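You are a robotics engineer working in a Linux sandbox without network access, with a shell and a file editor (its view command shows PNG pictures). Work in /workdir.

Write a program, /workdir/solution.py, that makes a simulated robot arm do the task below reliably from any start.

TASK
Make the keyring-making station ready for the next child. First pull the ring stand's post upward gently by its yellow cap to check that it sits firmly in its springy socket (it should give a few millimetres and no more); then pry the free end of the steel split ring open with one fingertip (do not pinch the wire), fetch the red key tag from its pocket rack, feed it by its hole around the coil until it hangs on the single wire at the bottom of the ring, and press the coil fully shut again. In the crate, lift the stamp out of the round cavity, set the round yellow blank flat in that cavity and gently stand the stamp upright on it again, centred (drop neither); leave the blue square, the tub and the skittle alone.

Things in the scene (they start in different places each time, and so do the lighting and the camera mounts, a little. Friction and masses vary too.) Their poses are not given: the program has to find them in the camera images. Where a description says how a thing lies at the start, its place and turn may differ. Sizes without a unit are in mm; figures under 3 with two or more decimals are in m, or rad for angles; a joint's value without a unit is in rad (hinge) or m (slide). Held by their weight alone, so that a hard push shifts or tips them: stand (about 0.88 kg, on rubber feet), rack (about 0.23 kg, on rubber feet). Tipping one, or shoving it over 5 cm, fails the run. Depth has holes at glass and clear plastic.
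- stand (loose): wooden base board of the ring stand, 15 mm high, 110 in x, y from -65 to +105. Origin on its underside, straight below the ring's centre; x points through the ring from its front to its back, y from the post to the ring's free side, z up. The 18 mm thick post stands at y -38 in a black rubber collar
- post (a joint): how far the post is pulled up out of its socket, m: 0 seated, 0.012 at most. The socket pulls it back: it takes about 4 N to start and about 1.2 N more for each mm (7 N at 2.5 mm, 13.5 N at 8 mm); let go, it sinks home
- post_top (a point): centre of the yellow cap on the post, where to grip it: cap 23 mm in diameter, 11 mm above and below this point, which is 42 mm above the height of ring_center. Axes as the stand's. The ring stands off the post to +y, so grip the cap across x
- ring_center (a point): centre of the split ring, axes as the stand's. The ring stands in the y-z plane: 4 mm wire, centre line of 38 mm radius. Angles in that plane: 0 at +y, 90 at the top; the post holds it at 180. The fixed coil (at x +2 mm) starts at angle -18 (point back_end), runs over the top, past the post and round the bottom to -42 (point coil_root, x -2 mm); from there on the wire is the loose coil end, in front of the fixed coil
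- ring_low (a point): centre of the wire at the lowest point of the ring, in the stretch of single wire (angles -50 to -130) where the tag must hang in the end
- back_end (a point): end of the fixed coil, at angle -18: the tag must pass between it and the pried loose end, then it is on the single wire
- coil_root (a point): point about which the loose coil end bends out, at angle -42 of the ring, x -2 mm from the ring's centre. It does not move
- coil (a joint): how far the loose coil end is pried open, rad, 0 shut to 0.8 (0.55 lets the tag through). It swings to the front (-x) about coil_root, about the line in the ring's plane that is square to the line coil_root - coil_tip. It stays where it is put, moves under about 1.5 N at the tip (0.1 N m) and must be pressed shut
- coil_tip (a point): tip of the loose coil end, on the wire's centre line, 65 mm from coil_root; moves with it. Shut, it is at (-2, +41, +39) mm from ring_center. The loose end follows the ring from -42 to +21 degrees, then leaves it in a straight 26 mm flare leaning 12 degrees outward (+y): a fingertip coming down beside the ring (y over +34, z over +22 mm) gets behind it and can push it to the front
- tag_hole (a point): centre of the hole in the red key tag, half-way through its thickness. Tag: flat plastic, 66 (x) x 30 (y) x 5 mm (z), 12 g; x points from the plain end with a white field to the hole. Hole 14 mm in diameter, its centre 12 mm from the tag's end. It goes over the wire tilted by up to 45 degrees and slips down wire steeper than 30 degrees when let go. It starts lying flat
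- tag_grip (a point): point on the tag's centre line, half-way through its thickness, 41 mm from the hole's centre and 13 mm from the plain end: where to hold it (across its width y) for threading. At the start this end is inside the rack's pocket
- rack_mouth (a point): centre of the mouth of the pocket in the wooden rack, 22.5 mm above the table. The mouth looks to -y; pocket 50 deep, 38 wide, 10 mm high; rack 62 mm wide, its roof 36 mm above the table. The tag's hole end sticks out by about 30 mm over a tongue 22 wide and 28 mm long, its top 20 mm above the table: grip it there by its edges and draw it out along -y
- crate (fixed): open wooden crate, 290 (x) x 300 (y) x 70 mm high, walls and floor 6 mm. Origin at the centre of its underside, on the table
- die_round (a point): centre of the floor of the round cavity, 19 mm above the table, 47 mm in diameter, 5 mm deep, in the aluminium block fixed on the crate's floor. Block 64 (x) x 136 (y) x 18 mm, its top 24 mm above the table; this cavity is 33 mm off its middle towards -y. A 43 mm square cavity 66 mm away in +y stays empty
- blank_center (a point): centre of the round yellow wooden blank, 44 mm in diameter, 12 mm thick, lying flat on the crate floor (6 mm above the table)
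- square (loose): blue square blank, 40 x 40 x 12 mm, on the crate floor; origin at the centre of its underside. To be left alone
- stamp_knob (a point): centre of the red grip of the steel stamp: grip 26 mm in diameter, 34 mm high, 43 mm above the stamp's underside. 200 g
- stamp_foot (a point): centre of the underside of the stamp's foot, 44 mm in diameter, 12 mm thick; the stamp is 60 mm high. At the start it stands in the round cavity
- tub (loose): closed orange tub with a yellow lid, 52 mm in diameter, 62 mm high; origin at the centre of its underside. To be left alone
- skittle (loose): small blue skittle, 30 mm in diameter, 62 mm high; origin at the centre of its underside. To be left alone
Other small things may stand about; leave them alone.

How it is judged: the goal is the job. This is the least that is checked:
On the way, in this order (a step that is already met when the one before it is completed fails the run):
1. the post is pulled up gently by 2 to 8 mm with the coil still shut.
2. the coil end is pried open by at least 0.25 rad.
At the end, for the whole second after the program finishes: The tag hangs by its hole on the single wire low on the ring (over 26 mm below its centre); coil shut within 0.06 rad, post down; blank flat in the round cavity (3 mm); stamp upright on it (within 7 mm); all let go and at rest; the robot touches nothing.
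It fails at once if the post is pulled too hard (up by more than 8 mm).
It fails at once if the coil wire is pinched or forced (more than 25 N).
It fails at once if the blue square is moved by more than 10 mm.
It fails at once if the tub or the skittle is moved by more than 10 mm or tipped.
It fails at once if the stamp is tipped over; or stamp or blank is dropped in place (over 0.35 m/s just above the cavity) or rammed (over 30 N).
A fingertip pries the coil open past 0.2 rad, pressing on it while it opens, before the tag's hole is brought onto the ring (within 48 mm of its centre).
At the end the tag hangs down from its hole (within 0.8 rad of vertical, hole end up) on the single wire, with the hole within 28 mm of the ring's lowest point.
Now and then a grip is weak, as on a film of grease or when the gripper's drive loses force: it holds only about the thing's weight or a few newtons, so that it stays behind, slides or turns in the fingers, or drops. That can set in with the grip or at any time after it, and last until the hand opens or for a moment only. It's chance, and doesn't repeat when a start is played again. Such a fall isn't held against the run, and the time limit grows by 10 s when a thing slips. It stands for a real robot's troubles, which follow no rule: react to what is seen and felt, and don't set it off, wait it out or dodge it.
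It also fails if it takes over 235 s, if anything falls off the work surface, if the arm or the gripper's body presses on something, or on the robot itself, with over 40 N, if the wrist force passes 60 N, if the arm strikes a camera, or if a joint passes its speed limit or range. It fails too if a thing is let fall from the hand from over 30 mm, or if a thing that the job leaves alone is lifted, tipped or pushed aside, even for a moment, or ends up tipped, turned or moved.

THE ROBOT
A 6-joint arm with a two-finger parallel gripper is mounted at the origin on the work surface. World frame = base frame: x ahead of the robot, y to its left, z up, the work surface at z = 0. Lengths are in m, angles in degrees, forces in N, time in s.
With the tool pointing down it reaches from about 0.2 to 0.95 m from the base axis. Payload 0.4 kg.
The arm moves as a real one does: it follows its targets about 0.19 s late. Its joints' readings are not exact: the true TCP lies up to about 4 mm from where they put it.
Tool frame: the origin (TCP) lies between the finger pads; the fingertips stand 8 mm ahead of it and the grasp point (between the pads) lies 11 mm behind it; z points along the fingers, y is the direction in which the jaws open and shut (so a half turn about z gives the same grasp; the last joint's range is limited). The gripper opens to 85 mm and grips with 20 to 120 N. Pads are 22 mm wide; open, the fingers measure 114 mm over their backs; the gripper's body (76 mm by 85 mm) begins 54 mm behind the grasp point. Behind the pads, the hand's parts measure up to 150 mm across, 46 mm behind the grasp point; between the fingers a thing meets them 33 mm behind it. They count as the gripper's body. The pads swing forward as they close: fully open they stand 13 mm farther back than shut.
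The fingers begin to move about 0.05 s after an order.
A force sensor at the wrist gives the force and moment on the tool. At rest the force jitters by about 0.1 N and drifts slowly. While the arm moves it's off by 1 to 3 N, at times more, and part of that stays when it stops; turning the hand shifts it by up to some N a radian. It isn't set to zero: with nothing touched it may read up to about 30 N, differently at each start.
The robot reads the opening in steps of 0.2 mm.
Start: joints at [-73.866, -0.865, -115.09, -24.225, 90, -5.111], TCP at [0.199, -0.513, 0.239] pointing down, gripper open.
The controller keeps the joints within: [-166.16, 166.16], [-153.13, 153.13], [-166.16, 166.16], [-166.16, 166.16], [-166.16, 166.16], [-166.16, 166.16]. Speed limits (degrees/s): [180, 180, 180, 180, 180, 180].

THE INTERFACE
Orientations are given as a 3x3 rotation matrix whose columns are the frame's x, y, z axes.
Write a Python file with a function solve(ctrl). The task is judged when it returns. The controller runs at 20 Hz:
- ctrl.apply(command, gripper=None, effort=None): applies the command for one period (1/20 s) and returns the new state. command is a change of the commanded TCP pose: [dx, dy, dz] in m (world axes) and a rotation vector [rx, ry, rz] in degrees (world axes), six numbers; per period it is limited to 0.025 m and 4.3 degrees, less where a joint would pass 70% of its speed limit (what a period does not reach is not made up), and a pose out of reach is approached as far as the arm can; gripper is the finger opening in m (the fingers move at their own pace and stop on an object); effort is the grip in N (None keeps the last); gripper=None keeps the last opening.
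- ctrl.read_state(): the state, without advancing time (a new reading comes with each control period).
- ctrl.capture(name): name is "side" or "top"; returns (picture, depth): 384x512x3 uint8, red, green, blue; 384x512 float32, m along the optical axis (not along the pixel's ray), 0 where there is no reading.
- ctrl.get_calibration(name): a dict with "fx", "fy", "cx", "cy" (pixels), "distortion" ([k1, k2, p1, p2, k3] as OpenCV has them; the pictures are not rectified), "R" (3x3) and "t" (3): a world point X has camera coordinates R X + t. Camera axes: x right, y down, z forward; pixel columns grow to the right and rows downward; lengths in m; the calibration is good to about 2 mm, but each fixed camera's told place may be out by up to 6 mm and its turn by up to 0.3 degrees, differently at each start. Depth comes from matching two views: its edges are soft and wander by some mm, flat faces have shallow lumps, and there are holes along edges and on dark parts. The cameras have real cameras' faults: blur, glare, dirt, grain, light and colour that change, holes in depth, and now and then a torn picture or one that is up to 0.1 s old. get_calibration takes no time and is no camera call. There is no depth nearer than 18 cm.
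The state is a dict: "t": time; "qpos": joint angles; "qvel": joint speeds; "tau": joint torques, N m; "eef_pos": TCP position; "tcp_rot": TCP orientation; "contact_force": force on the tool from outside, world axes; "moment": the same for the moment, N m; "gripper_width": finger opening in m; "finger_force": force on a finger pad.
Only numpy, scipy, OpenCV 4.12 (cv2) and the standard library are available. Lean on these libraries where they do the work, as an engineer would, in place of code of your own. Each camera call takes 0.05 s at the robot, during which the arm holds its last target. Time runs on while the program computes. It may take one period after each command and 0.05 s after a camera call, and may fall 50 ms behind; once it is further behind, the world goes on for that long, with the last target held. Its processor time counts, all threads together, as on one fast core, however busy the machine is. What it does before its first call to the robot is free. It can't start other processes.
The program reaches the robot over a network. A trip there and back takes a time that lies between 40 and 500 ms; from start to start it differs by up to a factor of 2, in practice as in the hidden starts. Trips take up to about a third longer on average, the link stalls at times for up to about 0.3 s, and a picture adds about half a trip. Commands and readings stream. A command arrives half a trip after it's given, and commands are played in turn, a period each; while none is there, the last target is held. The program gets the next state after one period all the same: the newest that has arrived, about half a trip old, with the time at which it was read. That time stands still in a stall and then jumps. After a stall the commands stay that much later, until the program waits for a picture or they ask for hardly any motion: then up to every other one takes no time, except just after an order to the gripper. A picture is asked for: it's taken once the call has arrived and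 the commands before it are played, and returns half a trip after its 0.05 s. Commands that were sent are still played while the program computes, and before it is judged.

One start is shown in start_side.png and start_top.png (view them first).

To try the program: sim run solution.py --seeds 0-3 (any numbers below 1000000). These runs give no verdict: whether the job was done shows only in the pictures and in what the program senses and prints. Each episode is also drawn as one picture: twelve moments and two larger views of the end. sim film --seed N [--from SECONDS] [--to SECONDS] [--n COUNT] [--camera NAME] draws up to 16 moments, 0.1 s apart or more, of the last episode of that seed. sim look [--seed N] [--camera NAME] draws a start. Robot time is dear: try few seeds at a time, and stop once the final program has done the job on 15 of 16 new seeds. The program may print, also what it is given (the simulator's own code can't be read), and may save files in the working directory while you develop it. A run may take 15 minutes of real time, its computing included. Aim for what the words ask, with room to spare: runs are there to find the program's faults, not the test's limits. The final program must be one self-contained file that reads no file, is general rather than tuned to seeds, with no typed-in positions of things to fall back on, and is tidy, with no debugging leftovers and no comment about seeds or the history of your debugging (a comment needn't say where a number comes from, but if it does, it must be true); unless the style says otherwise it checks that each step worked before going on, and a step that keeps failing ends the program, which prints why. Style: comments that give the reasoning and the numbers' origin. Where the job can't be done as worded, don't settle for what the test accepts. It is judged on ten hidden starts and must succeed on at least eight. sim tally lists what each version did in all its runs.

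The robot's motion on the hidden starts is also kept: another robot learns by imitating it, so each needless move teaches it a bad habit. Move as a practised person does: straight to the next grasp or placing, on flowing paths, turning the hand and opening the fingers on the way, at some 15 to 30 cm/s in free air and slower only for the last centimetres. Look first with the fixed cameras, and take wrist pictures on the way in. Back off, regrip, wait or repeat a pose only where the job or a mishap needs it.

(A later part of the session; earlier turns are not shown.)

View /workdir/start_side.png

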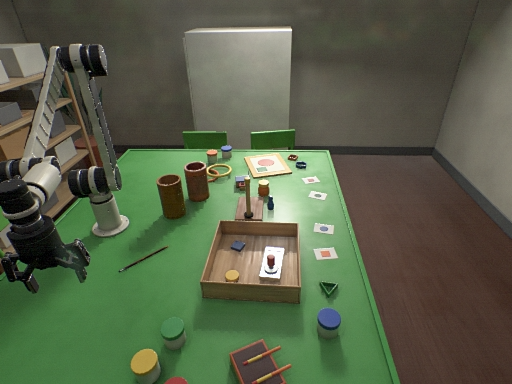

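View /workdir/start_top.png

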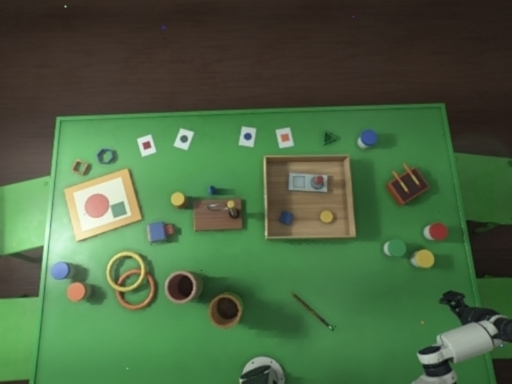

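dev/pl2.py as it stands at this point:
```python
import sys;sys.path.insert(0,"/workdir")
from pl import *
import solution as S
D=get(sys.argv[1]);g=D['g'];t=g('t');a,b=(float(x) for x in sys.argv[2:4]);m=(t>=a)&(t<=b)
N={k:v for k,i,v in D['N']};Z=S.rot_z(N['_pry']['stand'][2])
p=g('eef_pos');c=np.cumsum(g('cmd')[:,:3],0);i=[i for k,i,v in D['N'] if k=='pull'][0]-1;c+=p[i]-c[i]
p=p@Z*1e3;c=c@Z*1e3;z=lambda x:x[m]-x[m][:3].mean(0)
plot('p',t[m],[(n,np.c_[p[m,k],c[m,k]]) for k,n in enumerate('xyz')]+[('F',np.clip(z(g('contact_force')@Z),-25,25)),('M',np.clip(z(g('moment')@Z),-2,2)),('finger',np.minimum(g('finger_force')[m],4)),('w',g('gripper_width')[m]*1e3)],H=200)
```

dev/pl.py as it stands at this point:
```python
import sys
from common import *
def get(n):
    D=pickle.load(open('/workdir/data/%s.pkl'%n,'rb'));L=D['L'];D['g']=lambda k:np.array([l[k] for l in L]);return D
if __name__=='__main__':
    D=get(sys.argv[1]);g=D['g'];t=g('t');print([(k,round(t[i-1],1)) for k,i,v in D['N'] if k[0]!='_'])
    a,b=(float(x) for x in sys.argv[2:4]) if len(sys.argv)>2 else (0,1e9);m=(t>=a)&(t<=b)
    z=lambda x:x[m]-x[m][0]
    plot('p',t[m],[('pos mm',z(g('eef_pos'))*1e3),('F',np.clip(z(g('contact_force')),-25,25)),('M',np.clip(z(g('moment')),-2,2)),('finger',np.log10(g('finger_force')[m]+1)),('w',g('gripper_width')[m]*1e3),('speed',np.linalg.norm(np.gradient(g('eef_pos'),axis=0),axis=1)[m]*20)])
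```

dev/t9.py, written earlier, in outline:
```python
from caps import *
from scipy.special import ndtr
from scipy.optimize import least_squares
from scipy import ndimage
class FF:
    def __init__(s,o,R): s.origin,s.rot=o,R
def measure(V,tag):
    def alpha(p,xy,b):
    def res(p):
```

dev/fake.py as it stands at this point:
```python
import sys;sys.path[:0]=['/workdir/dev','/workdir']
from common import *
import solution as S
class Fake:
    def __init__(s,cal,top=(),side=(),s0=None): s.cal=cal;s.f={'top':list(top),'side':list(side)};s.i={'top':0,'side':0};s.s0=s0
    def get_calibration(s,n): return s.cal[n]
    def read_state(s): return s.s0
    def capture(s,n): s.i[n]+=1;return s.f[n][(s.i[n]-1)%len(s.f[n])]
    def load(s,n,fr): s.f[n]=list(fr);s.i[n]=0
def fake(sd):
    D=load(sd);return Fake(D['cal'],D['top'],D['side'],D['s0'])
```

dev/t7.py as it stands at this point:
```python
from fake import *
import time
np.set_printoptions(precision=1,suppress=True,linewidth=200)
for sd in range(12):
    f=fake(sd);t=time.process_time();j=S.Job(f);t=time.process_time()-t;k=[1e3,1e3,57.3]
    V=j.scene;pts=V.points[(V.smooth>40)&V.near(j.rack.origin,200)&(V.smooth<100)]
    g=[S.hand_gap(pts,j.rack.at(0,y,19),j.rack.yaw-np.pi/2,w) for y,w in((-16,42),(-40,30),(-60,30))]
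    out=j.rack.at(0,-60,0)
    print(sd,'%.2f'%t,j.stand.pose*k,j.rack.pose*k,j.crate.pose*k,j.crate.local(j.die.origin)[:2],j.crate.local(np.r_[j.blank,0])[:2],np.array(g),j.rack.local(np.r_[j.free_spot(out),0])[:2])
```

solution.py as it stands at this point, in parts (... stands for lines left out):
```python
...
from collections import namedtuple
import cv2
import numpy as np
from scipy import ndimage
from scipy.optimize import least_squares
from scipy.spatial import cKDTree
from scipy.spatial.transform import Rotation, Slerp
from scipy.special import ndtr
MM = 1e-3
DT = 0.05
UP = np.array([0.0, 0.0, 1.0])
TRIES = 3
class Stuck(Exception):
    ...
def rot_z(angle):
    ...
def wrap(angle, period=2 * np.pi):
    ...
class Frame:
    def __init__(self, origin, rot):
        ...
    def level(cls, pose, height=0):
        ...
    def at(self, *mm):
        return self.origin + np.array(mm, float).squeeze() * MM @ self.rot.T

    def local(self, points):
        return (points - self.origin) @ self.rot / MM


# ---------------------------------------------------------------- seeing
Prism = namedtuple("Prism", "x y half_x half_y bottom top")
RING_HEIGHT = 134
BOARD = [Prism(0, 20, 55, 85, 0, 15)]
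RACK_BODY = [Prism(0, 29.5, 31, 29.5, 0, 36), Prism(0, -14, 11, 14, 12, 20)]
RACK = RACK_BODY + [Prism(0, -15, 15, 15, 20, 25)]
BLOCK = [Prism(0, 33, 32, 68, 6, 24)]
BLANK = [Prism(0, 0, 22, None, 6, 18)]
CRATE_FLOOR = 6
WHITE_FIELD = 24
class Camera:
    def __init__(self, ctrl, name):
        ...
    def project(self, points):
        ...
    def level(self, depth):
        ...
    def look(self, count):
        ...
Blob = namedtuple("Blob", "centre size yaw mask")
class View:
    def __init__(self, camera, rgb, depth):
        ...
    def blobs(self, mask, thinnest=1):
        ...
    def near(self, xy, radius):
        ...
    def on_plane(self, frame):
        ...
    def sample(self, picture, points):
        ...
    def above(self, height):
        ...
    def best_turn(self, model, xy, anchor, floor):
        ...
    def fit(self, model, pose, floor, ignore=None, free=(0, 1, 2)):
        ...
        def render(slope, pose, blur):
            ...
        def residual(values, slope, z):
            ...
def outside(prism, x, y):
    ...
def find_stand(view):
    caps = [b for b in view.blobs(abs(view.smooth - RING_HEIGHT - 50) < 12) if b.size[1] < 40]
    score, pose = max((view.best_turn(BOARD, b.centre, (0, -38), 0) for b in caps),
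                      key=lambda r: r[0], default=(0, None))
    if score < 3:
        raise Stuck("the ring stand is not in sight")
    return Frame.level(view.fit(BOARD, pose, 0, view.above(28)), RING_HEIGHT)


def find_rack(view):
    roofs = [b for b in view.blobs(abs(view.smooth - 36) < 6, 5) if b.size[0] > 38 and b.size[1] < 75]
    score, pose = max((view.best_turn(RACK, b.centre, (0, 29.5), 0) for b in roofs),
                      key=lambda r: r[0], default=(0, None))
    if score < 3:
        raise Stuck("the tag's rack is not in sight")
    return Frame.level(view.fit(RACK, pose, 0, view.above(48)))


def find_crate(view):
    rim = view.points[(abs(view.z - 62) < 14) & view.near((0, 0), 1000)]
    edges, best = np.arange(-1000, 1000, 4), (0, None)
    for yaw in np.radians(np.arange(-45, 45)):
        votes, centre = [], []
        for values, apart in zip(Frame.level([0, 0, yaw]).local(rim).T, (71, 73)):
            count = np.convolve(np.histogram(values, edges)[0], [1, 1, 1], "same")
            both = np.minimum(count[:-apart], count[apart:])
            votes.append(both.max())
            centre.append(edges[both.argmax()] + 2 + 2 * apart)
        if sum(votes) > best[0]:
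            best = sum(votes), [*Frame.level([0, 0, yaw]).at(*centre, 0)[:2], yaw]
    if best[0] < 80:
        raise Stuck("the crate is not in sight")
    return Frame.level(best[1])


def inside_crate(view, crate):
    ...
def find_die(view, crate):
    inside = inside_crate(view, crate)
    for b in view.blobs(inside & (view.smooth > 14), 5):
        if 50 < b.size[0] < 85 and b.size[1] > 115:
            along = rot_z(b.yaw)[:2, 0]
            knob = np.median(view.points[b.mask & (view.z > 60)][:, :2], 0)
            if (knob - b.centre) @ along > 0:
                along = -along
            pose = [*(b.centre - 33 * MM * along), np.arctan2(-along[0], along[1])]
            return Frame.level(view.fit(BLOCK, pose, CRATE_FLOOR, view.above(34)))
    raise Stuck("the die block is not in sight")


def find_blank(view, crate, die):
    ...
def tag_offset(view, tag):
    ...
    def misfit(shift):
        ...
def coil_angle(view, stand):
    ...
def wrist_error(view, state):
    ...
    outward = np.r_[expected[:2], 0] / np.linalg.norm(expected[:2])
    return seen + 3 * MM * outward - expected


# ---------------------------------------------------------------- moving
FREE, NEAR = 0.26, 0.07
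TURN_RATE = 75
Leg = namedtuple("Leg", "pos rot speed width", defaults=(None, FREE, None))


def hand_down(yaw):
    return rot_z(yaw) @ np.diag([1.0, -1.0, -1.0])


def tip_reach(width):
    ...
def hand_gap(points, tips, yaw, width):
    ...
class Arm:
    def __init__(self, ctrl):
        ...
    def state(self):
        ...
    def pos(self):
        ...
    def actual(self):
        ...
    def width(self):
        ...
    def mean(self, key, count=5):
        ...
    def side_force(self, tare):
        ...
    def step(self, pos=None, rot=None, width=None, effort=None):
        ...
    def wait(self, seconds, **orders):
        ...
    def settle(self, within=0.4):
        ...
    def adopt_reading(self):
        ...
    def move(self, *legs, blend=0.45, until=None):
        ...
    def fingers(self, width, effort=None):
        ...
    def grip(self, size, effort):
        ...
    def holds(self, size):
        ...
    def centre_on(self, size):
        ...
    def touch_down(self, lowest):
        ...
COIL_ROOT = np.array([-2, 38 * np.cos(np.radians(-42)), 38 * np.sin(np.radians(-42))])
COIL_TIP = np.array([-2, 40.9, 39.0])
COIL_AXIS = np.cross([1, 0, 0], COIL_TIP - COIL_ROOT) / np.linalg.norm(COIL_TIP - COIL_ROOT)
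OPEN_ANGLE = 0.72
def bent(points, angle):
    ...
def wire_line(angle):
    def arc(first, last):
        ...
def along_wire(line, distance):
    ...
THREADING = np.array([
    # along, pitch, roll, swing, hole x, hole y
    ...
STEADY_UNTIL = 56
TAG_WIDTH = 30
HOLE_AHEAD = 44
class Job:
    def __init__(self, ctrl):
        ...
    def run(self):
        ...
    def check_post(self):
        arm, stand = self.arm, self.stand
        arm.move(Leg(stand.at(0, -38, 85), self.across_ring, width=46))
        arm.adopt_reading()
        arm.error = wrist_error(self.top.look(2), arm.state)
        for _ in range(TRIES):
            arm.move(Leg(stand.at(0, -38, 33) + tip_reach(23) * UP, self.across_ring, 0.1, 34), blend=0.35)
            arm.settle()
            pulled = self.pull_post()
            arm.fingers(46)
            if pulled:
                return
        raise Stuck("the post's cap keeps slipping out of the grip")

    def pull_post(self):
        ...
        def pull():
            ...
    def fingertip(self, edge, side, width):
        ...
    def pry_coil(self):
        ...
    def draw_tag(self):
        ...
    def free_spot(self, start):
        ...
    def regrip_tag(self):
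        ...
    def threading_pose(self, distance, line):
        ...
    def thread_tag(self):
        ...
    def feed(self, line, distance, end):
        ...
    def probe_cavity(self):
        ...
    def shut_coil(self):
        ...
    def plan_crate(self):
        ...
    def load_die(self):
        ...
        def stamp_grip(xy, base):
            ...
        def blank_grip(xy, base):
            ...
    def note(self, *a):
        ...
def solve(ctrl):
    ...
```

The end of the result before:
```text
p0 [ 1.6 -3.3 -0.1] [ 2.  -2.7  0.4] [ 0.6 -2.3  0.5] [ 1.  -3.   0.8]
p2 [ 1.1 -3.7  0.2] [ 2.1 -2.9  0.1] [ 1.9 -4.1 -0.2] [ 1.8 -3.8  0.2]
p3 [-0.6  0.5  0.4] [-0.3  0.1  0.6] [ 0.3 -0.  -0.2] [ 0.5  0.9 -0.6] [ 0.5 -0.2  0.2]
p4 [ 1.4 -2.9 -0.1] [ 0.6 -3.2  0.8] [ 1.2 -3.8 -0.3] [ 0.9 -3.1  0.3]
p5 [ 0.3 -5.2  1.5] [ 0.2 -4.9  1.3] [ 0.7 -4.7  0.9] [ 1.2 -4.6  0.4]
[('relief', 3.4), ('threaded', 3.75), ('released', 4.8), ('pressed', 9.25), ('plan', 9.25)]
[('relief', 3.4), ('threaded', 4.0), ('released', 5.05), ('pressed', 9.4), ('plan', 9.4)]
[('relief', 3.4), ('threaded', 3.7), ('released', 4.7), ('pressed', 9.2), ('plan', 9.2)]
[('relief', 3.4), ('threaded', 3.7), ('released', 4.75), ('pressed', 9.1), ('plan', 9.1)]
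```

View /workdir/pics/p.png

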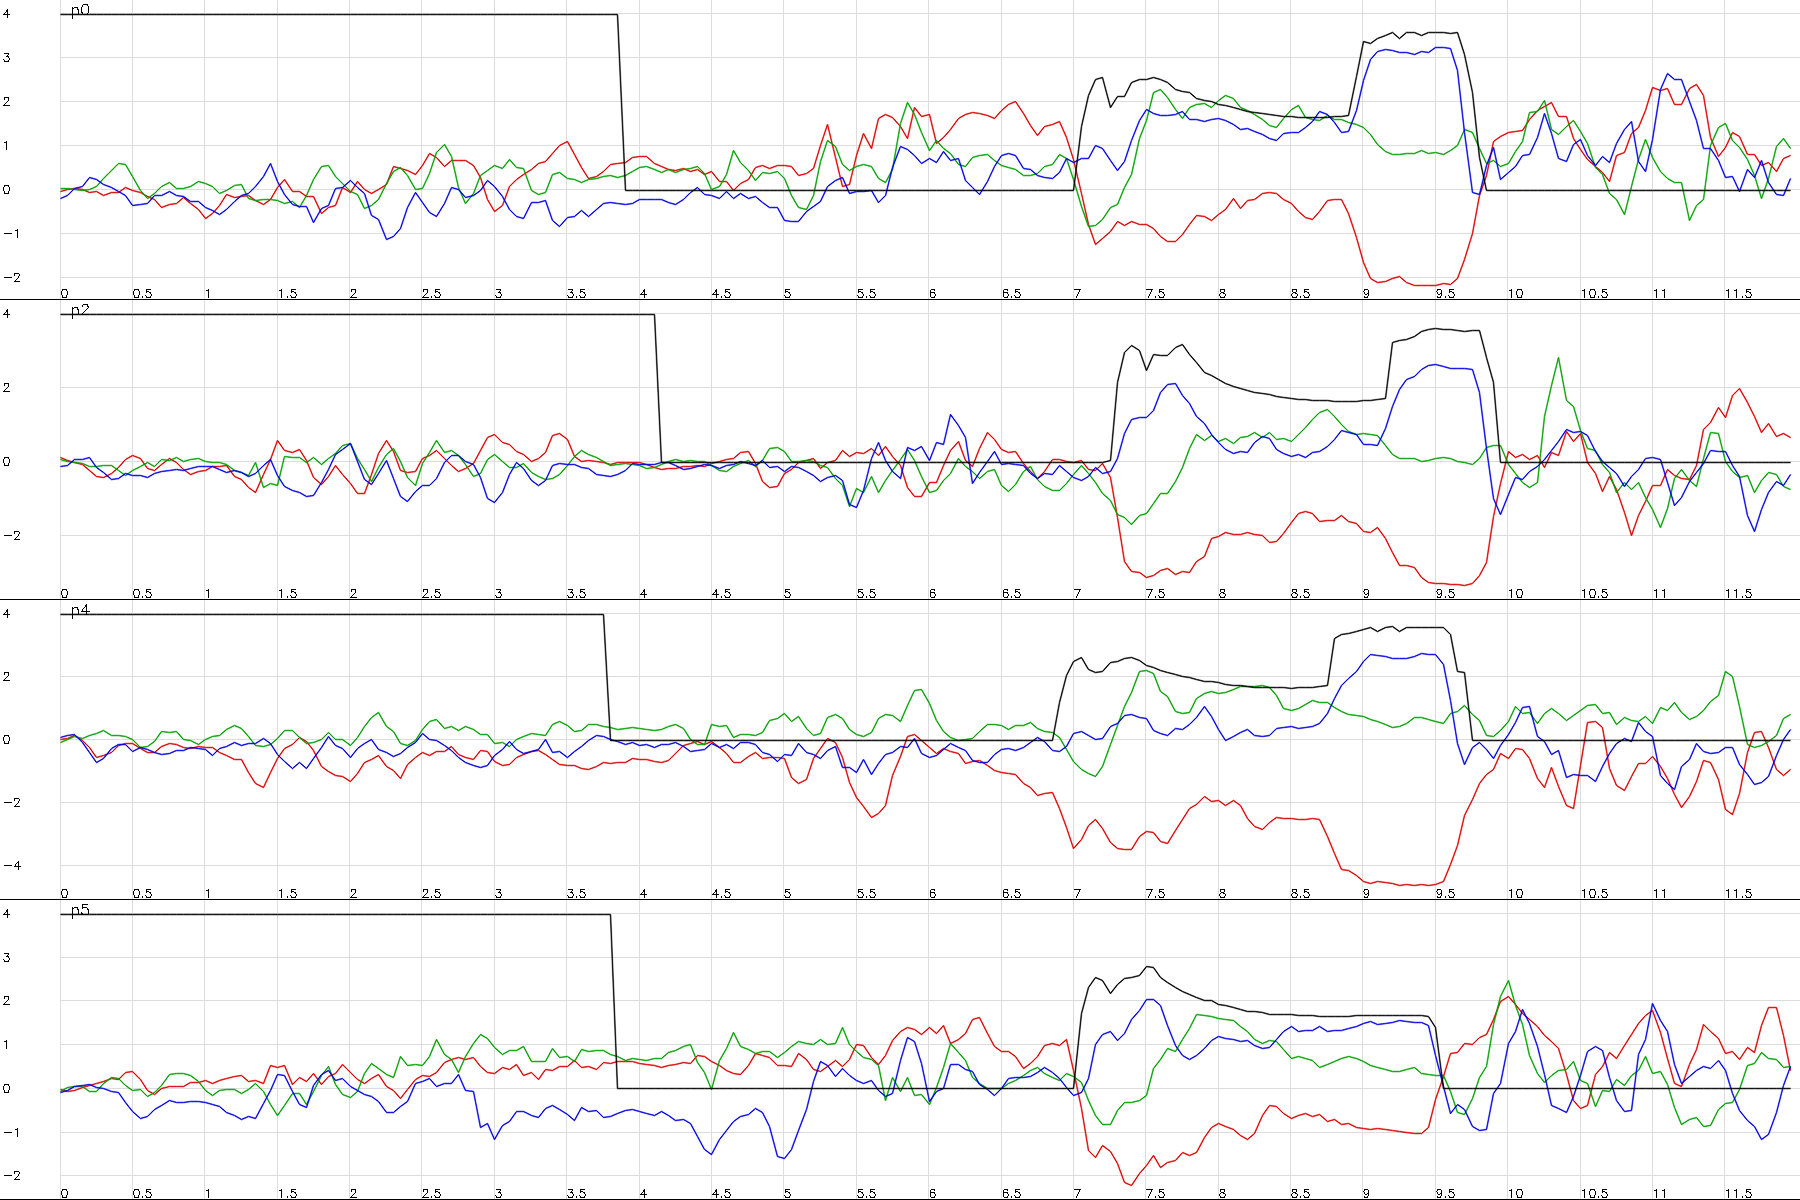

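```bash
cd /workdir/dev; python3 pl2.py p4 86 98; python3 - <<'E'
from pl import *
np.set_printoptions(precision=2,suppress=True)
D=get('p4');L=D['L'];N=D['N']
for (a,b) in zip([i for k,i,v in N if k=='try'],[i for k,i,v in N if k=='seat']):
    F0=np.mean([l['contact_force'] for l in L[a-2:a+6]],0);M0=np.mean([l['moment'] for l in L[a-2:a+6]],0);print()
    for l in L[b-3:b+8]:
        R=l['tcp_rot'];F=(l['contact_force']-F0)@R;M=(l['moment']-M0)@R;r=M-np.cross([0,0,.2],F);print(F,M,'at',np.array([-r[1],r[0]])/F[2]*1e3)
E
```

View /workdir/pics/p.png

```text

[-0.8   1.91 -3.1 ] [-0.36 -0.06  0.05] at [32.29 -5.83]
[-0.97  2.37 -3.63] [-0.41 -0.09  0.04] at [ 28.93 -17.95]
[-0.94  2.52 -3.82] [-0.47 -0.11  0.04] at [21.03 -7.81]
[-0.96  2.92 -4.23] [-0.49 -0.1   0.05] at [ 22.99 -22.82]
[-0.99  3.09 -4.5 ] [-0.53 -0.11  0.06] at [ 19.64 -20.16]
[-1.08  3.22 -4.39] [-0.54 -0.1   0.05] at [ 26.14 -22.86]
[-1.15  3.01 -4.21] [-0.56 -0.09  0.04] at [ 32.2  -10.46]
[-1.11  3.1  -4.26] [-0.57 -0.12  0.05] at [ 23.23 -12.82]
[-0.97  3.26 -4.33] [-0.54 -0.1   0.05] at [ 20.58 -26.43]
[-0.71  2.18 -4.3 ] [-0.36 -0.04  0.02] at [ 23.77 -17.13]
[-0.44  0.4  -3.36] [-0.07  0.05 -0.  ] at [39.9  -3.92]

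[ 0.03  1.36 -2.69] [-0.19  0.05  0.01] at [ 16.61 -29.81]
[-0.43  1.48 -3.18] [-0.18 -0.04 -0.  ] at [ 13.98 -38.01]
[-0.29  1.48 -3.52] [-0.22 -0.08 -0.01] at [ -6.7  -21.84]
[-0.44  1.82 -4.28] [-0.24 -0.04 -0.  ] at [ 10.63 -29.04]
[-0.51  2.21 -4.77] [-0.27 -0.06  0.  ] at [  8.2  -35.33]
[-0.46  2.2  -4.66] [-0.3  -0.05  0.02] at [  9.34 -30.23]
[-0.7   2.34 -4.79] [-0.31 -0.06  0.02] at [ 16.07 -33.91]
[-0.52  2.3  -4.53] [-0.31 -0.07  0.02] at [  7.1  -32.57]
[-0.44  1.58 -4.83] [-0.16  0.01  0.01] at [ 20.92 -32.79]
[-0.1   0.21 -4.88] [ 0.07  0.07 -0.  ] at [ 17.6  -22.93]
[ 0.09 -1.2  -3.68] [ 0.29  0.13 -0.01] at [ 30.29 -15.16]

[-0.38  0.93 -1.98] [-0.21 -0.05  0.01] at [10.7  12.73]
[-0.58  1.51 -2.91] [-0.28 -0.1  -0.01] at [ 4.46 -6.07]
[-0.44  1.66 -3.91] [-0.35 -0.11 -0.01] at [-6.54  4.27]
[-0.68  2.26 -4.75] [-0.44 -0.15 -0.  ] at [-2.23 -2.68]
[-0.95  2.38 -5.52] [-0.52 -0.19  0.01] at [0.19 7.98]
[ 0.45 -0.06 -0.55] [0.01 0.01 0.01] at [-139.58   10.97]
[0.53 0.2  0.06] [-0.01  0.   -0.01] at [1644.97  430.78]
[ 0.63 -0.01 -0.43] [ 0.01  0.02 -0.02] at [-256.31   -9.73]
[ 0.28 -0.03 -0.41] [-0.01  0.    0.01] at [-130.12   30.64]
[ 0.35  0.31 -0.38] [ 0.    0.02 -0.  ] at [-132.82 -167.92]
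[ 0.5   0.02 -0.43] [-0.02  0.   -0.01] at [-229.03   41.12]
```

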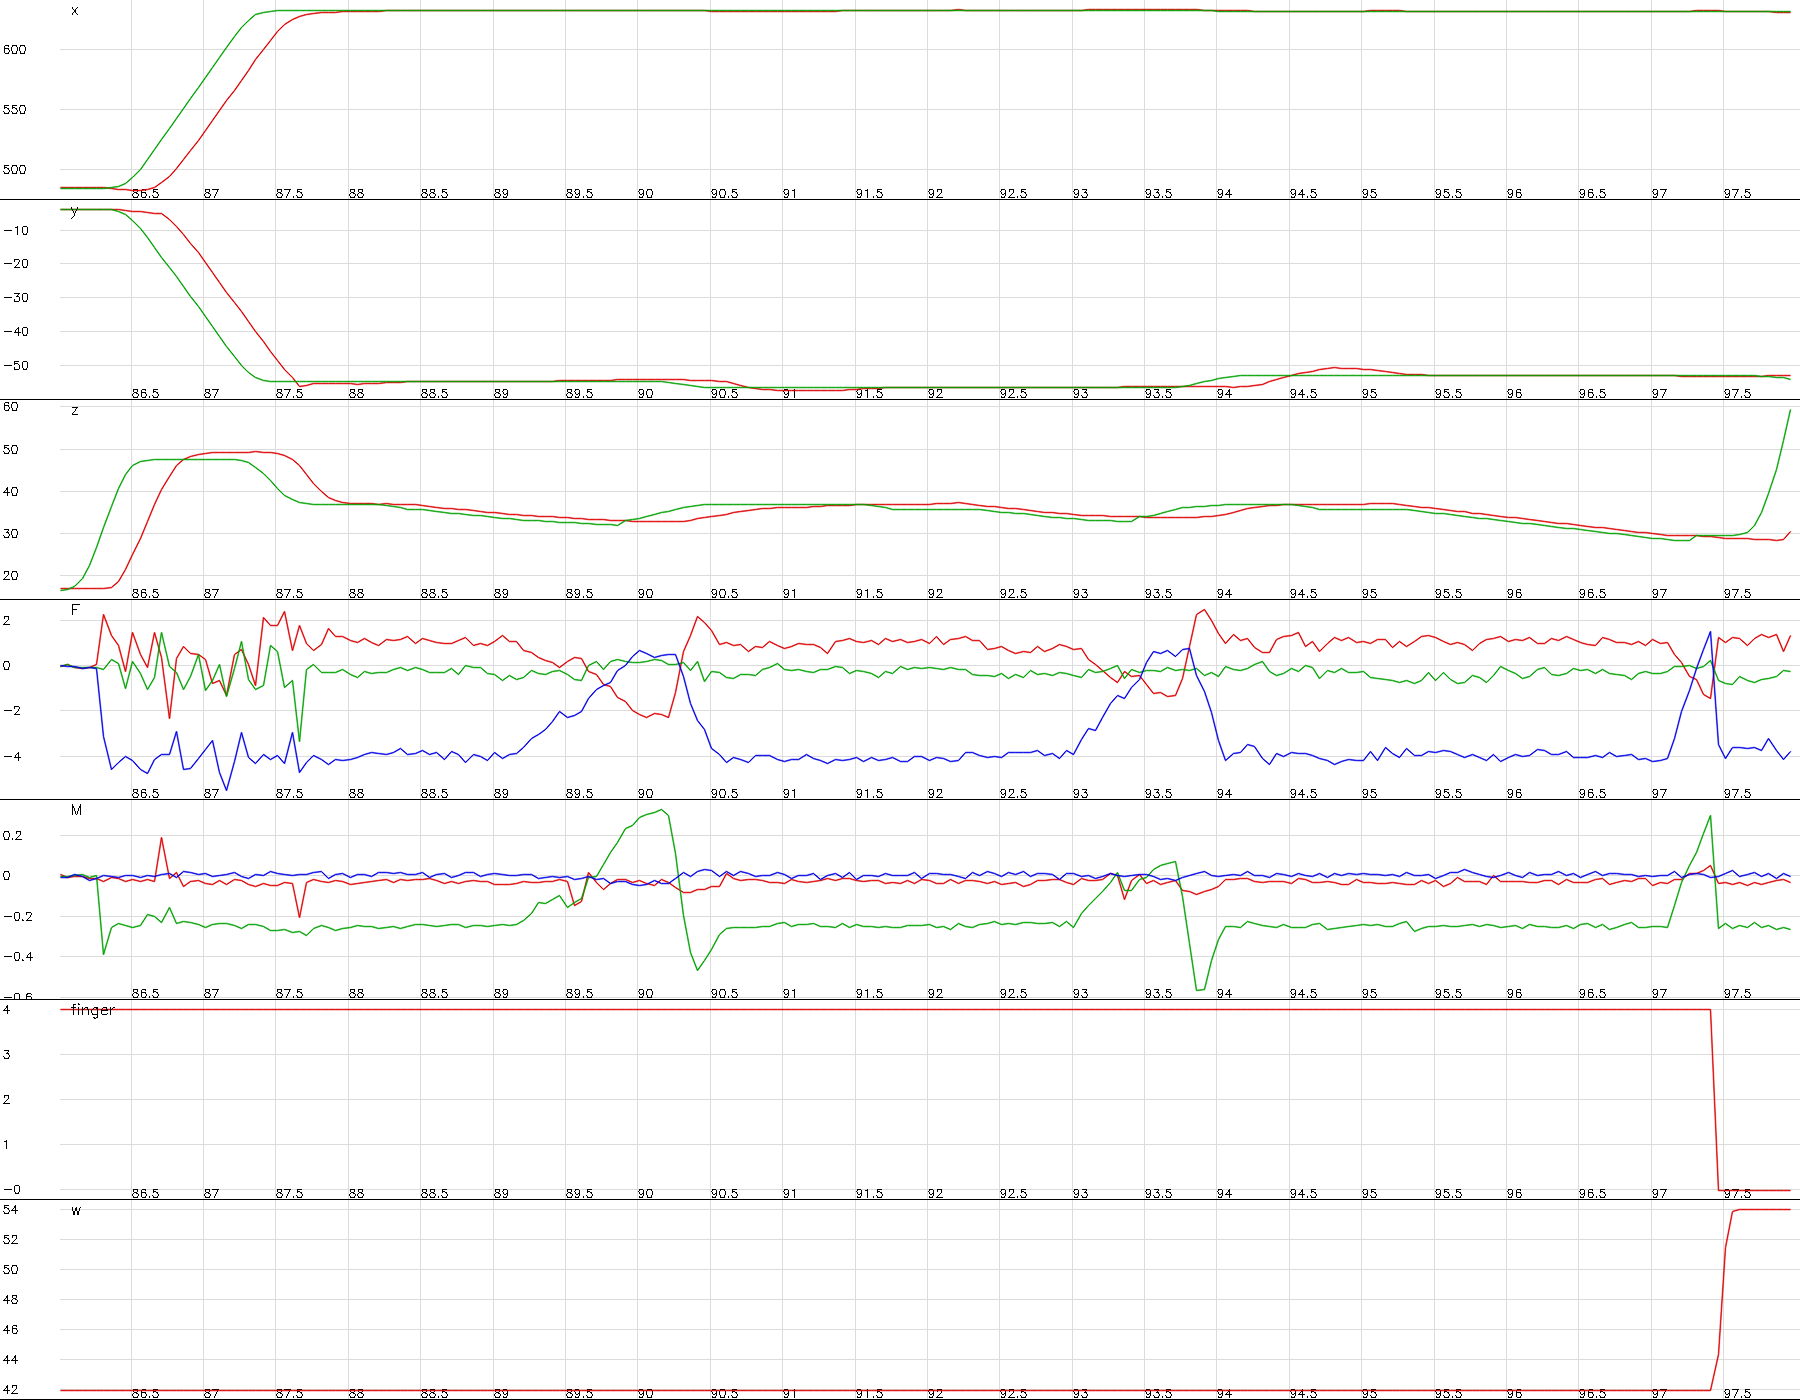

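```bash
cd /workdir/dev; python3 -W ignore - <<'E'
from t9 import *
cols=[];P=[]
for n in('p0','p2','p3','p4','p5'):
    D=get(n);G,view=setup(D);view((0,'top'));col=[];N={k:i for k,i,v in D['N']};ks=list(G)
    st=S.find_stand(view((N['front'],'top')))
    for k in((N['released'],'top'),ks[-2]):
        V=view(k);u,w=V.camera.project(st.at(-10,15,-40))[0].astype(int);W=np.s_[w-20:w+20,u-24:u+24];z=V.z[W]/130
        zi=cv2.applyColorMap(np.clip(np.nan_to_num(z)*255,0,255).astype(np.uint8),cv2.COLORMAP_TURBO)[...,::-1].copy();zi[np.isnan(z)]=255
        ims=[cv2.resize(np.ascontiguousarray(x).astype(np.uint8),None,fx=8,fy=8,interpolation=k) for x,k in((V.rgb[W],2),(zi,0))]
        for im in ims:
            for p in ((V.camera.project(st.at([(x,y,z) for y in(0,20,35) for x,z in((-12,-65),(-12,-88),(-4,-88))]))-[u-24,w-20]+.5)*8).astype(np.int32): cv2.circle(im,p,1,(255,0,255),-1)
        col+=ims
    cols.append(np.vstack(col))
    g=D['g'];M=g('moment')
    P.append((n,np.clip(np.vstack([(M[N[k]:N[k]+60]-M[N[k]-8])/.2 for k in('cavity','blank','stamp2')]),-4,4)))
save('c',np.hstack(cols));plot('p',np.arange(180)/20,P,H=200)
E
```

View /workdir/pics/c.png

View /workdir/pics/p.png

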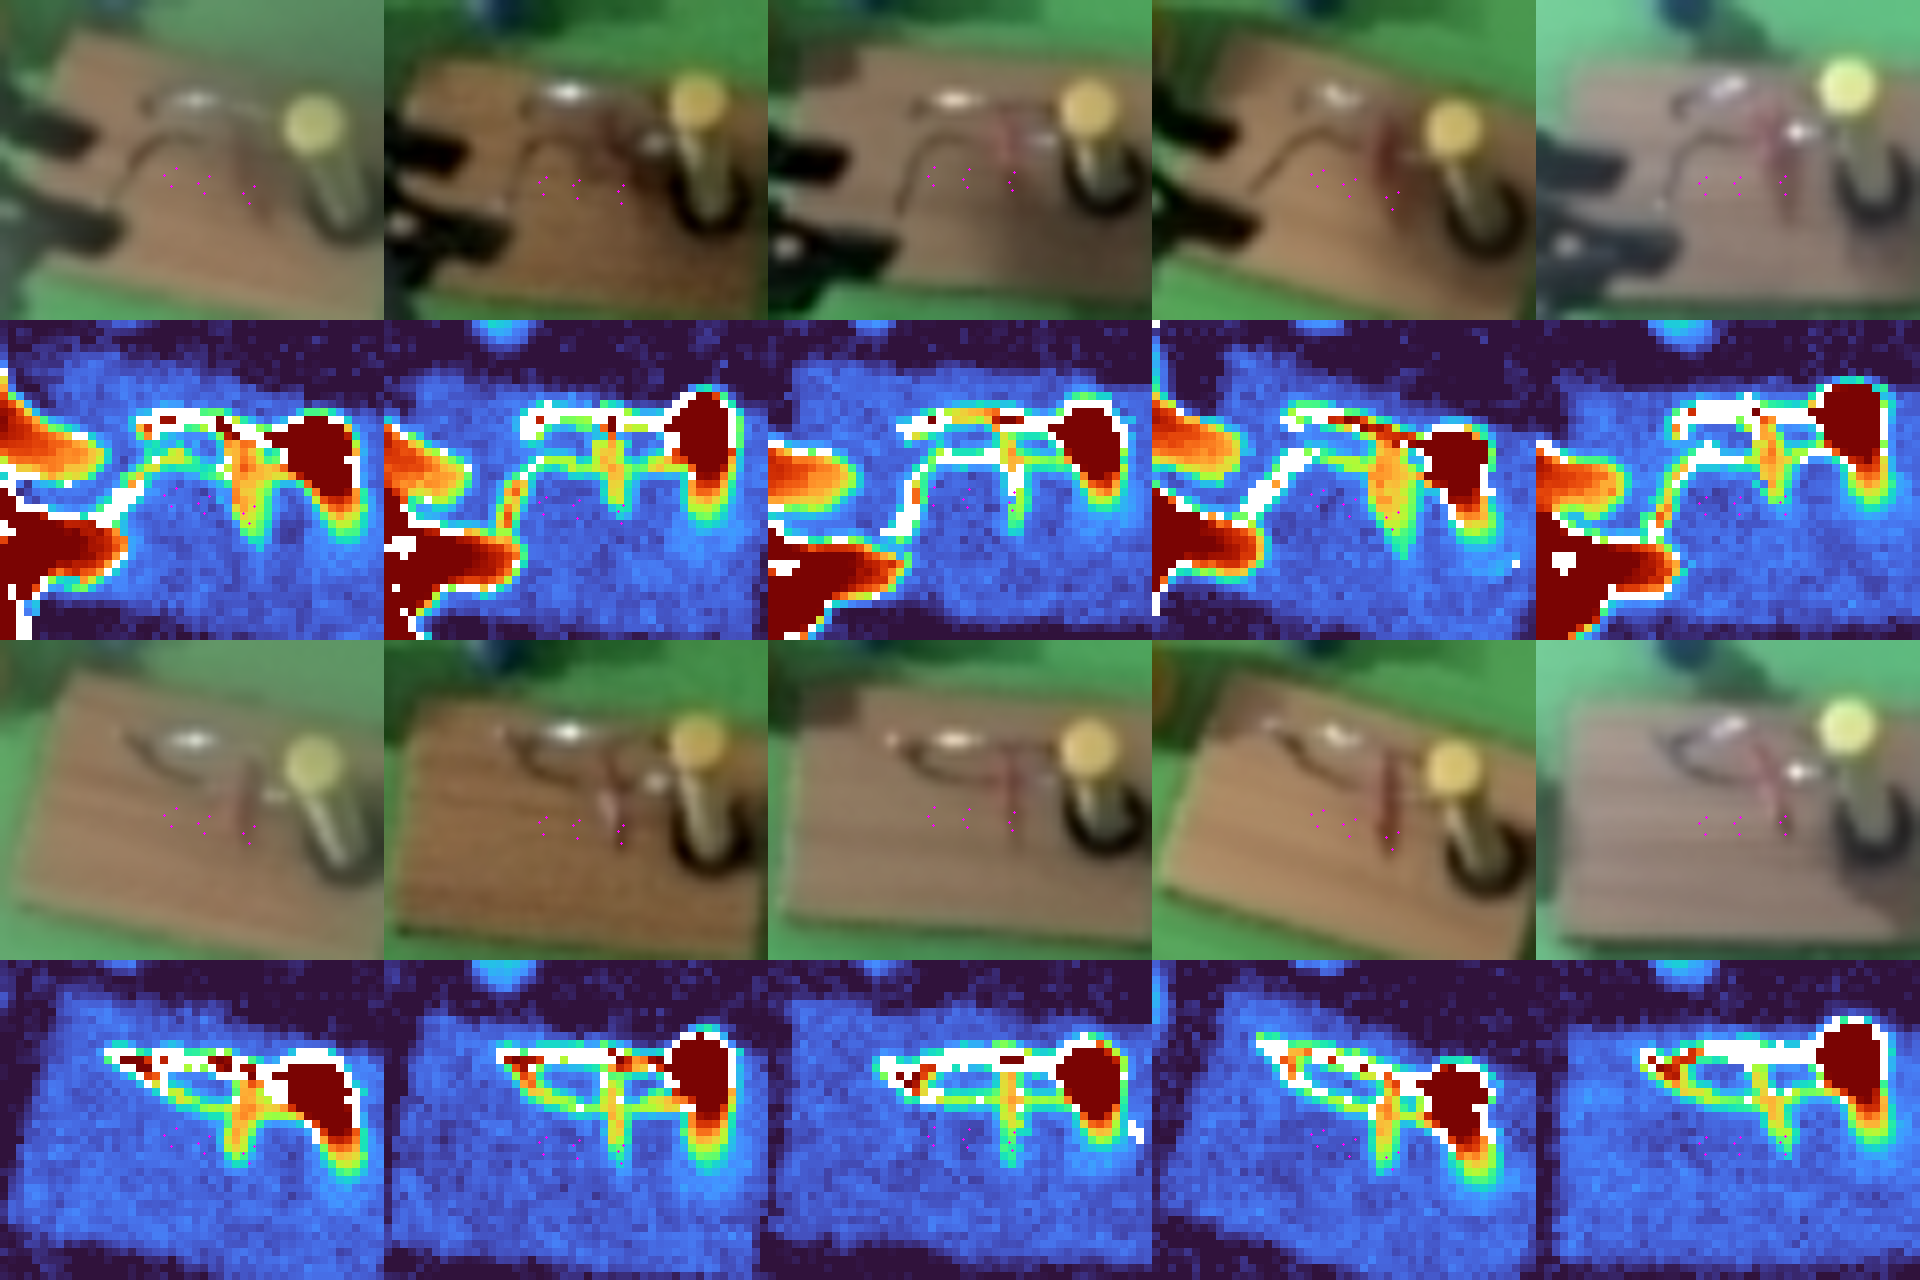

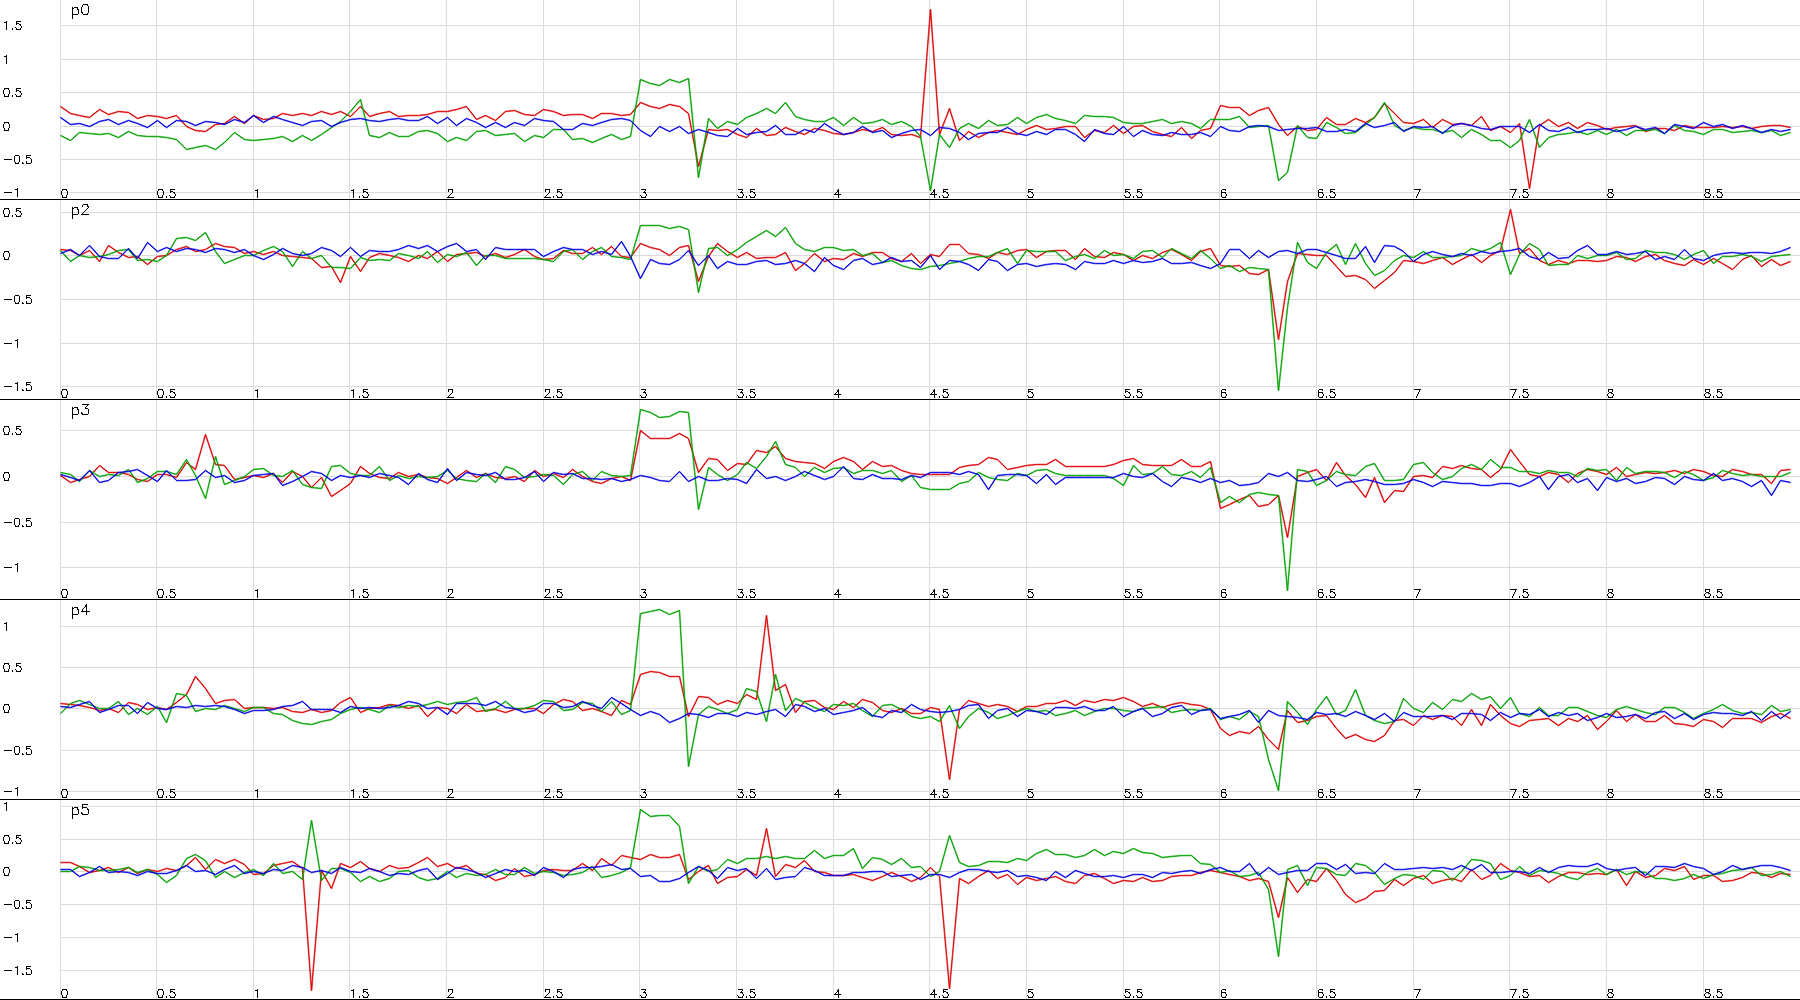

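```bash
cd /workdir; cp solution.py dev/v1.py; cat > solution.py <<'E'
"""Make the keyring station ready: check the post, pry the split ring open, thread
the tag onto it, press it shut, and put the blank into the die under the stamp.

Everything is placed by fitting the shapes of the task sheet to the top camera's
depth picture. That camera, levelled on the table, defines the coordinates; the arm
is tied to it by a look at its own wrist and then by touch. Positions are in metres;
sizes, heights, finger openings and coordinates within a Frame are in millimetres,
as on the task sheet, and come from that sheet unless a comment says otherwise.
"""
from collections import namedtuple

import cv2
import numpy as np
from scipy import ndimage
from scipy.optimize import least_squares
from scipy.spatial import cKDTree
from scipy.spatial.transform import Rotation, Slerp
from scipy.special import ndtr

MM = 1e-3
DT = 0.05
UP = np.array([0.0, 0.0, 1.0])
TRIES = 3       # of a single step
ROUNDS = 5      # of a part of the job that starts afresh with a look after a mishap


class Stuck(Exception):
    """The job cannot go on; the text says why."""


class Mishap(Exception):
    """A thing is not where it should be and the hand is empty: look, then try again."""


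def rot_z(angle):
    c, s = np.cos(angle), np.sin(angle)
    return np.array([[c, -s, 0.0], [s, c, 0.0], [0.0, 0.0, 1.0]])


def wrap(angle):
    return (angle + np.pi) % (2 * np.pi) - np.pi


class Frame:
    """A thing's own axes; coordinates within them are in mm."""

    def __init__(self, origin, rot):
        self.origin, self.rot = np.array(origin, float), rot
        self.yaw = np.arctan2(rot[1, 0], rot[0, 0])

    @classmethod
    def level(cls, pose, height=0):
        """An upright frame from (x, y, yaw)."""
        return cls([pose[0], pose[1], height * MM], rot_z(pose[2]))

    def vector(self, *mm):
        return np.array(mm, float).squeeze() * MM @ self.rot.T

    def at(self, *mm):
        return self.origin + self.vector(*mm)

    def local(self, points):
        return (points - self.origin) @ self.rot / MM


# ------------------------------------------------------------------ shapes

# An upright box, or a cylinder of radius half_x if half_y is None.
Prism = namedtuple("Prism", "x y half_x half_y bottom top")

BOARD = [Prism(0, 20, 55, 85, 0, 15)]
# Roof (its length measured in the pictures), tongue, and the tag's end on the tongue.
RACK = [Prism(0, 29.5, 31, 29.5, 0, 36), Prism(0, -14, 11, 14, 12, 20), Prism(0, -15, 15, 15, 20, 25)]
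BLOCK = [Prism(0, 33, 32, 68, 6, 24)]       # about the round cavity
BLANK = [Prism(0, 0, 22, None, 6, 18)]
FLOOR, CAVITY, BLOCK_TOP, ON_BLANK = 6, 19, 24, 31      # heights a thing can rest at in the crate
CAP, KNOB, BLANK_SIZE, TAG_WIDTH = 23, 26, 44, 30       # what the fingers close on

RING_HEIGHT = 134       # the cap's top, 53 above the ring's centre, was measured by touch at 187
COIL_ROOT = np.array([-2, 38 * np.cos(np.radians(-42)), 38 * np.sin(np.radians(-42))])
COIL_TIP = np.array([-2, 40.9, 39.0])
COIL_AXIS = np.cross([1, 0, 0], COIL_TIP - COIL_ROOT) / np.linalg.norm(COIL_TIP - COIL_ROOT)
OPEN_ANGLE = 0.72       # leaves the tag's 5 mm rim a gap of nearly 9 mm, short of the stop at 0.8

# Both found by feeling for the wire with the hole's edge after a look at the held tag.
WHITE_FIELD = 20.5      # from the hole's centre to where the white field is seen to begin
DEPTH_SWELL = 3.5       # by this much the tag's hole end looks too far out in the depth picture


def outside(prism, x, y):
    """How far (x, y) lies outside the prism's outline; negative within it."""
    if prism.half_y is None:
        return np.hypot(x - prism.x, y - prism.y) - prism.half_x
    return np.maximum(abs(x - prism.x) - prism.half_x, abs(y - prism.y) - prism.half_y)


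def ring_arc(first, last, x):
    angles = np.radians(np.linspace(first, last, 22))
    return np.c_[np.full(len(angles), x), 38 * np.cos(angles), 38 * np.sin(angles)]


def bent(points, angle):
    """Points of the shut coil end, once it is pried open by `angle`."""
    return Rotation.from_rotvec(angle * COIL_AXIS).apply(points - COIL_ROOT) + COIL_ROOT


def wire_line(angle):
    """The wire's centre line from the loose tip to past the bottom of the ring."""
    return np.vstack([bent(np.vstack([COIL_TIP, ring_arc(21, -42, -2)]), angle), ring_arc(-45, -108, -2)])


def along_wire(line, distance):
    """The point `distance` from the tip; a negative one lies in line with the flare."""
    run = np.r_[0, np.cumsum(np.linalg.norm(np.diff(line, axis=0), axis=1))]
    if distance < 0:
        return line[0] + (line[1] - line[0]) * distance / run[1]
    return np.array([np.interp(distance, run, c) for c in line.T])


# ------------------------------------------------------------------ seeing

class Camera:
    def __init__(self, ctrl, name):
        self.ctrl, self.name = ctrl, name
        cal = ctrl.get_calibration(name)
        self.K = np.array([[cal["fx"], 0, cal["cx"]], [0, cal["fy"], cal["cy"]], [0, 0, 1.0]])
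        self.distortion = np.asarray(cal["distortion"], float)
        self.R = np.array(cal["R"], float)
        self.centre = -self.R.T @ np.asarray(cal["t"], float)
        pixels = np.dstack(np.meshgrid(np.arange(512.0), np.arange(384.0)))
        flat = cv2.undistortPoints(pixels.reshape(-1, 1, 2), self.K, self.distortion)
        self.rays = np.dstack([flat.reshape(384, 512, 2), np.ones((384, 512))]) @ self.R
        self.levelled = False

    def project(self, points):
        return cv2.projectPoints(np.reshape(points, (-1, 3)) - self.centre, cv2.Rodrigues(self.R)[0],
                                 np.zeros(3), self.K, self.distortion)[0].reshape(-1, 2)

    def level(self, depth):
        """Correct the told tilt and height so that the table comes out at z = 0."""
        points = (self.rays * depth[..., None])[::2, ::2].reshape(-1, 3)
        world = points + self.centre
        points = points[(abs(world[:, 2]) < 0.02) & (np.hypot(world[:, 0], world[:, 1]) < 0.9)]
        basis, keep = np.c_[points[:, :2], np.ones(len(points))], np.ones(len(points), bool)
        for limit in (8, 5, 4, 4):
            plane = np.linalg.lstsq(basis[keep], points[keep, 2], rcond=None)[0]
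            keep = abs(basis @ plane - points[:, 2]) < limit * MM
        turn = Rotation.from_rotvec([-plane[1], plane[0], 0]).as_matrix()
        self.R, self.rays, self.centre[2] = self.R @ turn.T, self.rays @ turn.T, -plane[2]
        self.levelled = True

    def look(self, count):
        """Merge several pictures: a single one's depth has about 3.5 mm of grain (measured).
        Readings far from the median, as at edges or in a torn picture, are left out."""
        frames = [self.ctrl.capture(self.name) for _ in range(count)]
        depths = np.array([depth for _, depth in frames])
        valid = (depths > 0).sum(0)
        middle = (count - valid + (valid - 1) // 2).clip(0, count - 1)      # holes sort first
        median = np.take_along_axis(np.sort(depths, 0), middle[None], 0)
        good = (depths > 0) & (abs(depths - median) < 0.02)
        depth = np.where(valid > 0, (depths * good).sum(0) / np.maximum(good.sum(0), 1), np.nan)
        if not self.levelled:
            self.level(depth)
        return View(self, np.mean([rgb for rgb, _ in frames], 0, dtype=np.float32), depth)


Blob = namedtuple("Blob", "centre size long_way mask")


class View:
    """A merged picture with a world point and a height (nan at holes) for each pixel."""

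    def __init__(self, camera, rgb, depth):
        self.camera, self.rgb = camera, rgb
        self.points = camera.centre + camera.rays * depth[..., None]
        self.z = self.points[..., 2] / MM
        self.smooth = cv2.medianBlur(np.nan_to_num(self.z).astype(np.float32), 3)

    def near(self, xy, radius):
        return np.hypot(self.points[..., 0] - xy[0], self.points[..., 1] - xy[1]) < radius * MM

    def above(self, height):
        """Pixels spoilt by something higher than `height`, its blurred edge included."""
        return ndimage.binary_dilation(~(self.z < height), iterations=2)

    def raised(self):
        """0 on the stand's board, 1 on the ring, whose thin wire often leaves only a hole."""
        return np.where(np.isnan(self.z), 1, np.clip((self.z - 25) / 35, 0, 1))

    def on_plane(self, frame):
        """Where each pixel's ray meets the frame's x-y plane."""
        eye, rays = frame.local(self.camera.centre), self.camera.rays @ frame.rot
        return eye[:2] - rays[..., :2] * eye[2] / rays[..., 2:]

    def sample(self, picture, points):
        values = ndimage.map_coordinates(picture, self.camera.project(points).T[::-1], order=1)
        return values.reshape(points.shape[:-1])

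    def blobs(self, mask, thinnest=1):
        """The mask's parts at least `thinnest` pixels wide, each with its bounding rectangle."""
        mask = cv2.morphologyEx(mask.astype(np.uint8), cv2.MORPH_OPEN, np.ones((thinnest, thinnest)))
        _, labels, stats, _ = cv2.connectedComponentsWithStats(mask * np.isfinite(self.z))
        found = []
        for label in np.flatnonzero(stats[1:, cv2.CC_STAT_AREA] >= 12) + 1:
            own = labels == label
            centre, size, angle = cv2.minAreaRect((self.points[own][:, :2] / MM).astype(np.float32))
            long_way = np.radians(angle + (90 if size[1] > size[0] else 0))
            found.append(Blob(np.array(centre) * MM, sorted(size), long_way, own))
        return found

    def best_match(self, model, places, anchor):
        """The pose on the table that explains the heights best, with the model's point
        `anchor` at one of `places`; None if none gains 3 mm a pixel over bare table."""
        reach = max(np.hypot(abs(p.x - anchor[0]) + p.half_x, abs(p.y - anchor[1]) + p.half_y) for p in model)
        best, best_gain = None, 3
        for xy in places:
            seen = self.points[self.near(xy, reach + 5)]
            z = seen[:, 2] / MM
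            for yaw in np.radians(np.arange(-180, 180, 4)):
                pose = np.r_[xy - rot_z(yaw)[:2, :2] @ anchor * MM, yaw]
                x, y, _ = Frame.level(pose).local(seen).T
                height = np.max([np.where(outside(p, x, y) < 0, p.top, 0) for p in model], 0)
                gain = (np.minimum(abs(z), 10) - np.minimum(abs(z - height), 10)).sum() / max((height > 0).sum(), 1)
                if gain > best_gain:
                    best, best_gain = pose, gain
        return best

    def fit(self, model, pose, floor, ignore, free=3):
        """Refine the first `free` of (x, y, yaw) by matching a blurred rendering of the
        model to the heights. This uses every edge pixel, so that it is good to under a
        millimetre although a pixel spans 3.5 mm."""
        camera, pose = self.camera, np.array(pose, float)
        u, v = camera.project([pose[0], pose[1], model[0].top * MM])[0].astype(int)
        window = np.s_[max(v - 45, 0):v + 45, max(u - 45, 0):u + 45]
        rays, seen = camera.rays[window].reshape(-1, 3), self.z[window].ravel()
        slopes = -rays[:, :2] / rays[:, 2:]
        layers = sorted(((h, k) for k, p in enumerate(model) for h in np.linspace(
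            p.top, p.bottom, (p.top - p.bottom) // 8 + 1, endpoint=False)), reverse=True)

        def render(slope, blur):
            frame = Frame.level(pose)
            eye, slope = frame.local(camera.centre), slope @ frame.rot[:2, :2]
            cover, height = np.zeros(len(slope)), np.full(len(slope), float(floor))
            for h, k in layers:
                x, y = (eye[:2] + slope * (eye[2] - h)).T
                pixel = (eye[2] - h) / camera.K[0, 0]
                hit = np.maximum(cover, ndtr(-outside(model[k], x, y) / (blur * pixel)))
                height += (hit - cover) * (h - floor)
                cover = hit
            return height, cover

        def misfit(values, slope, z):
            pose[:free] = values
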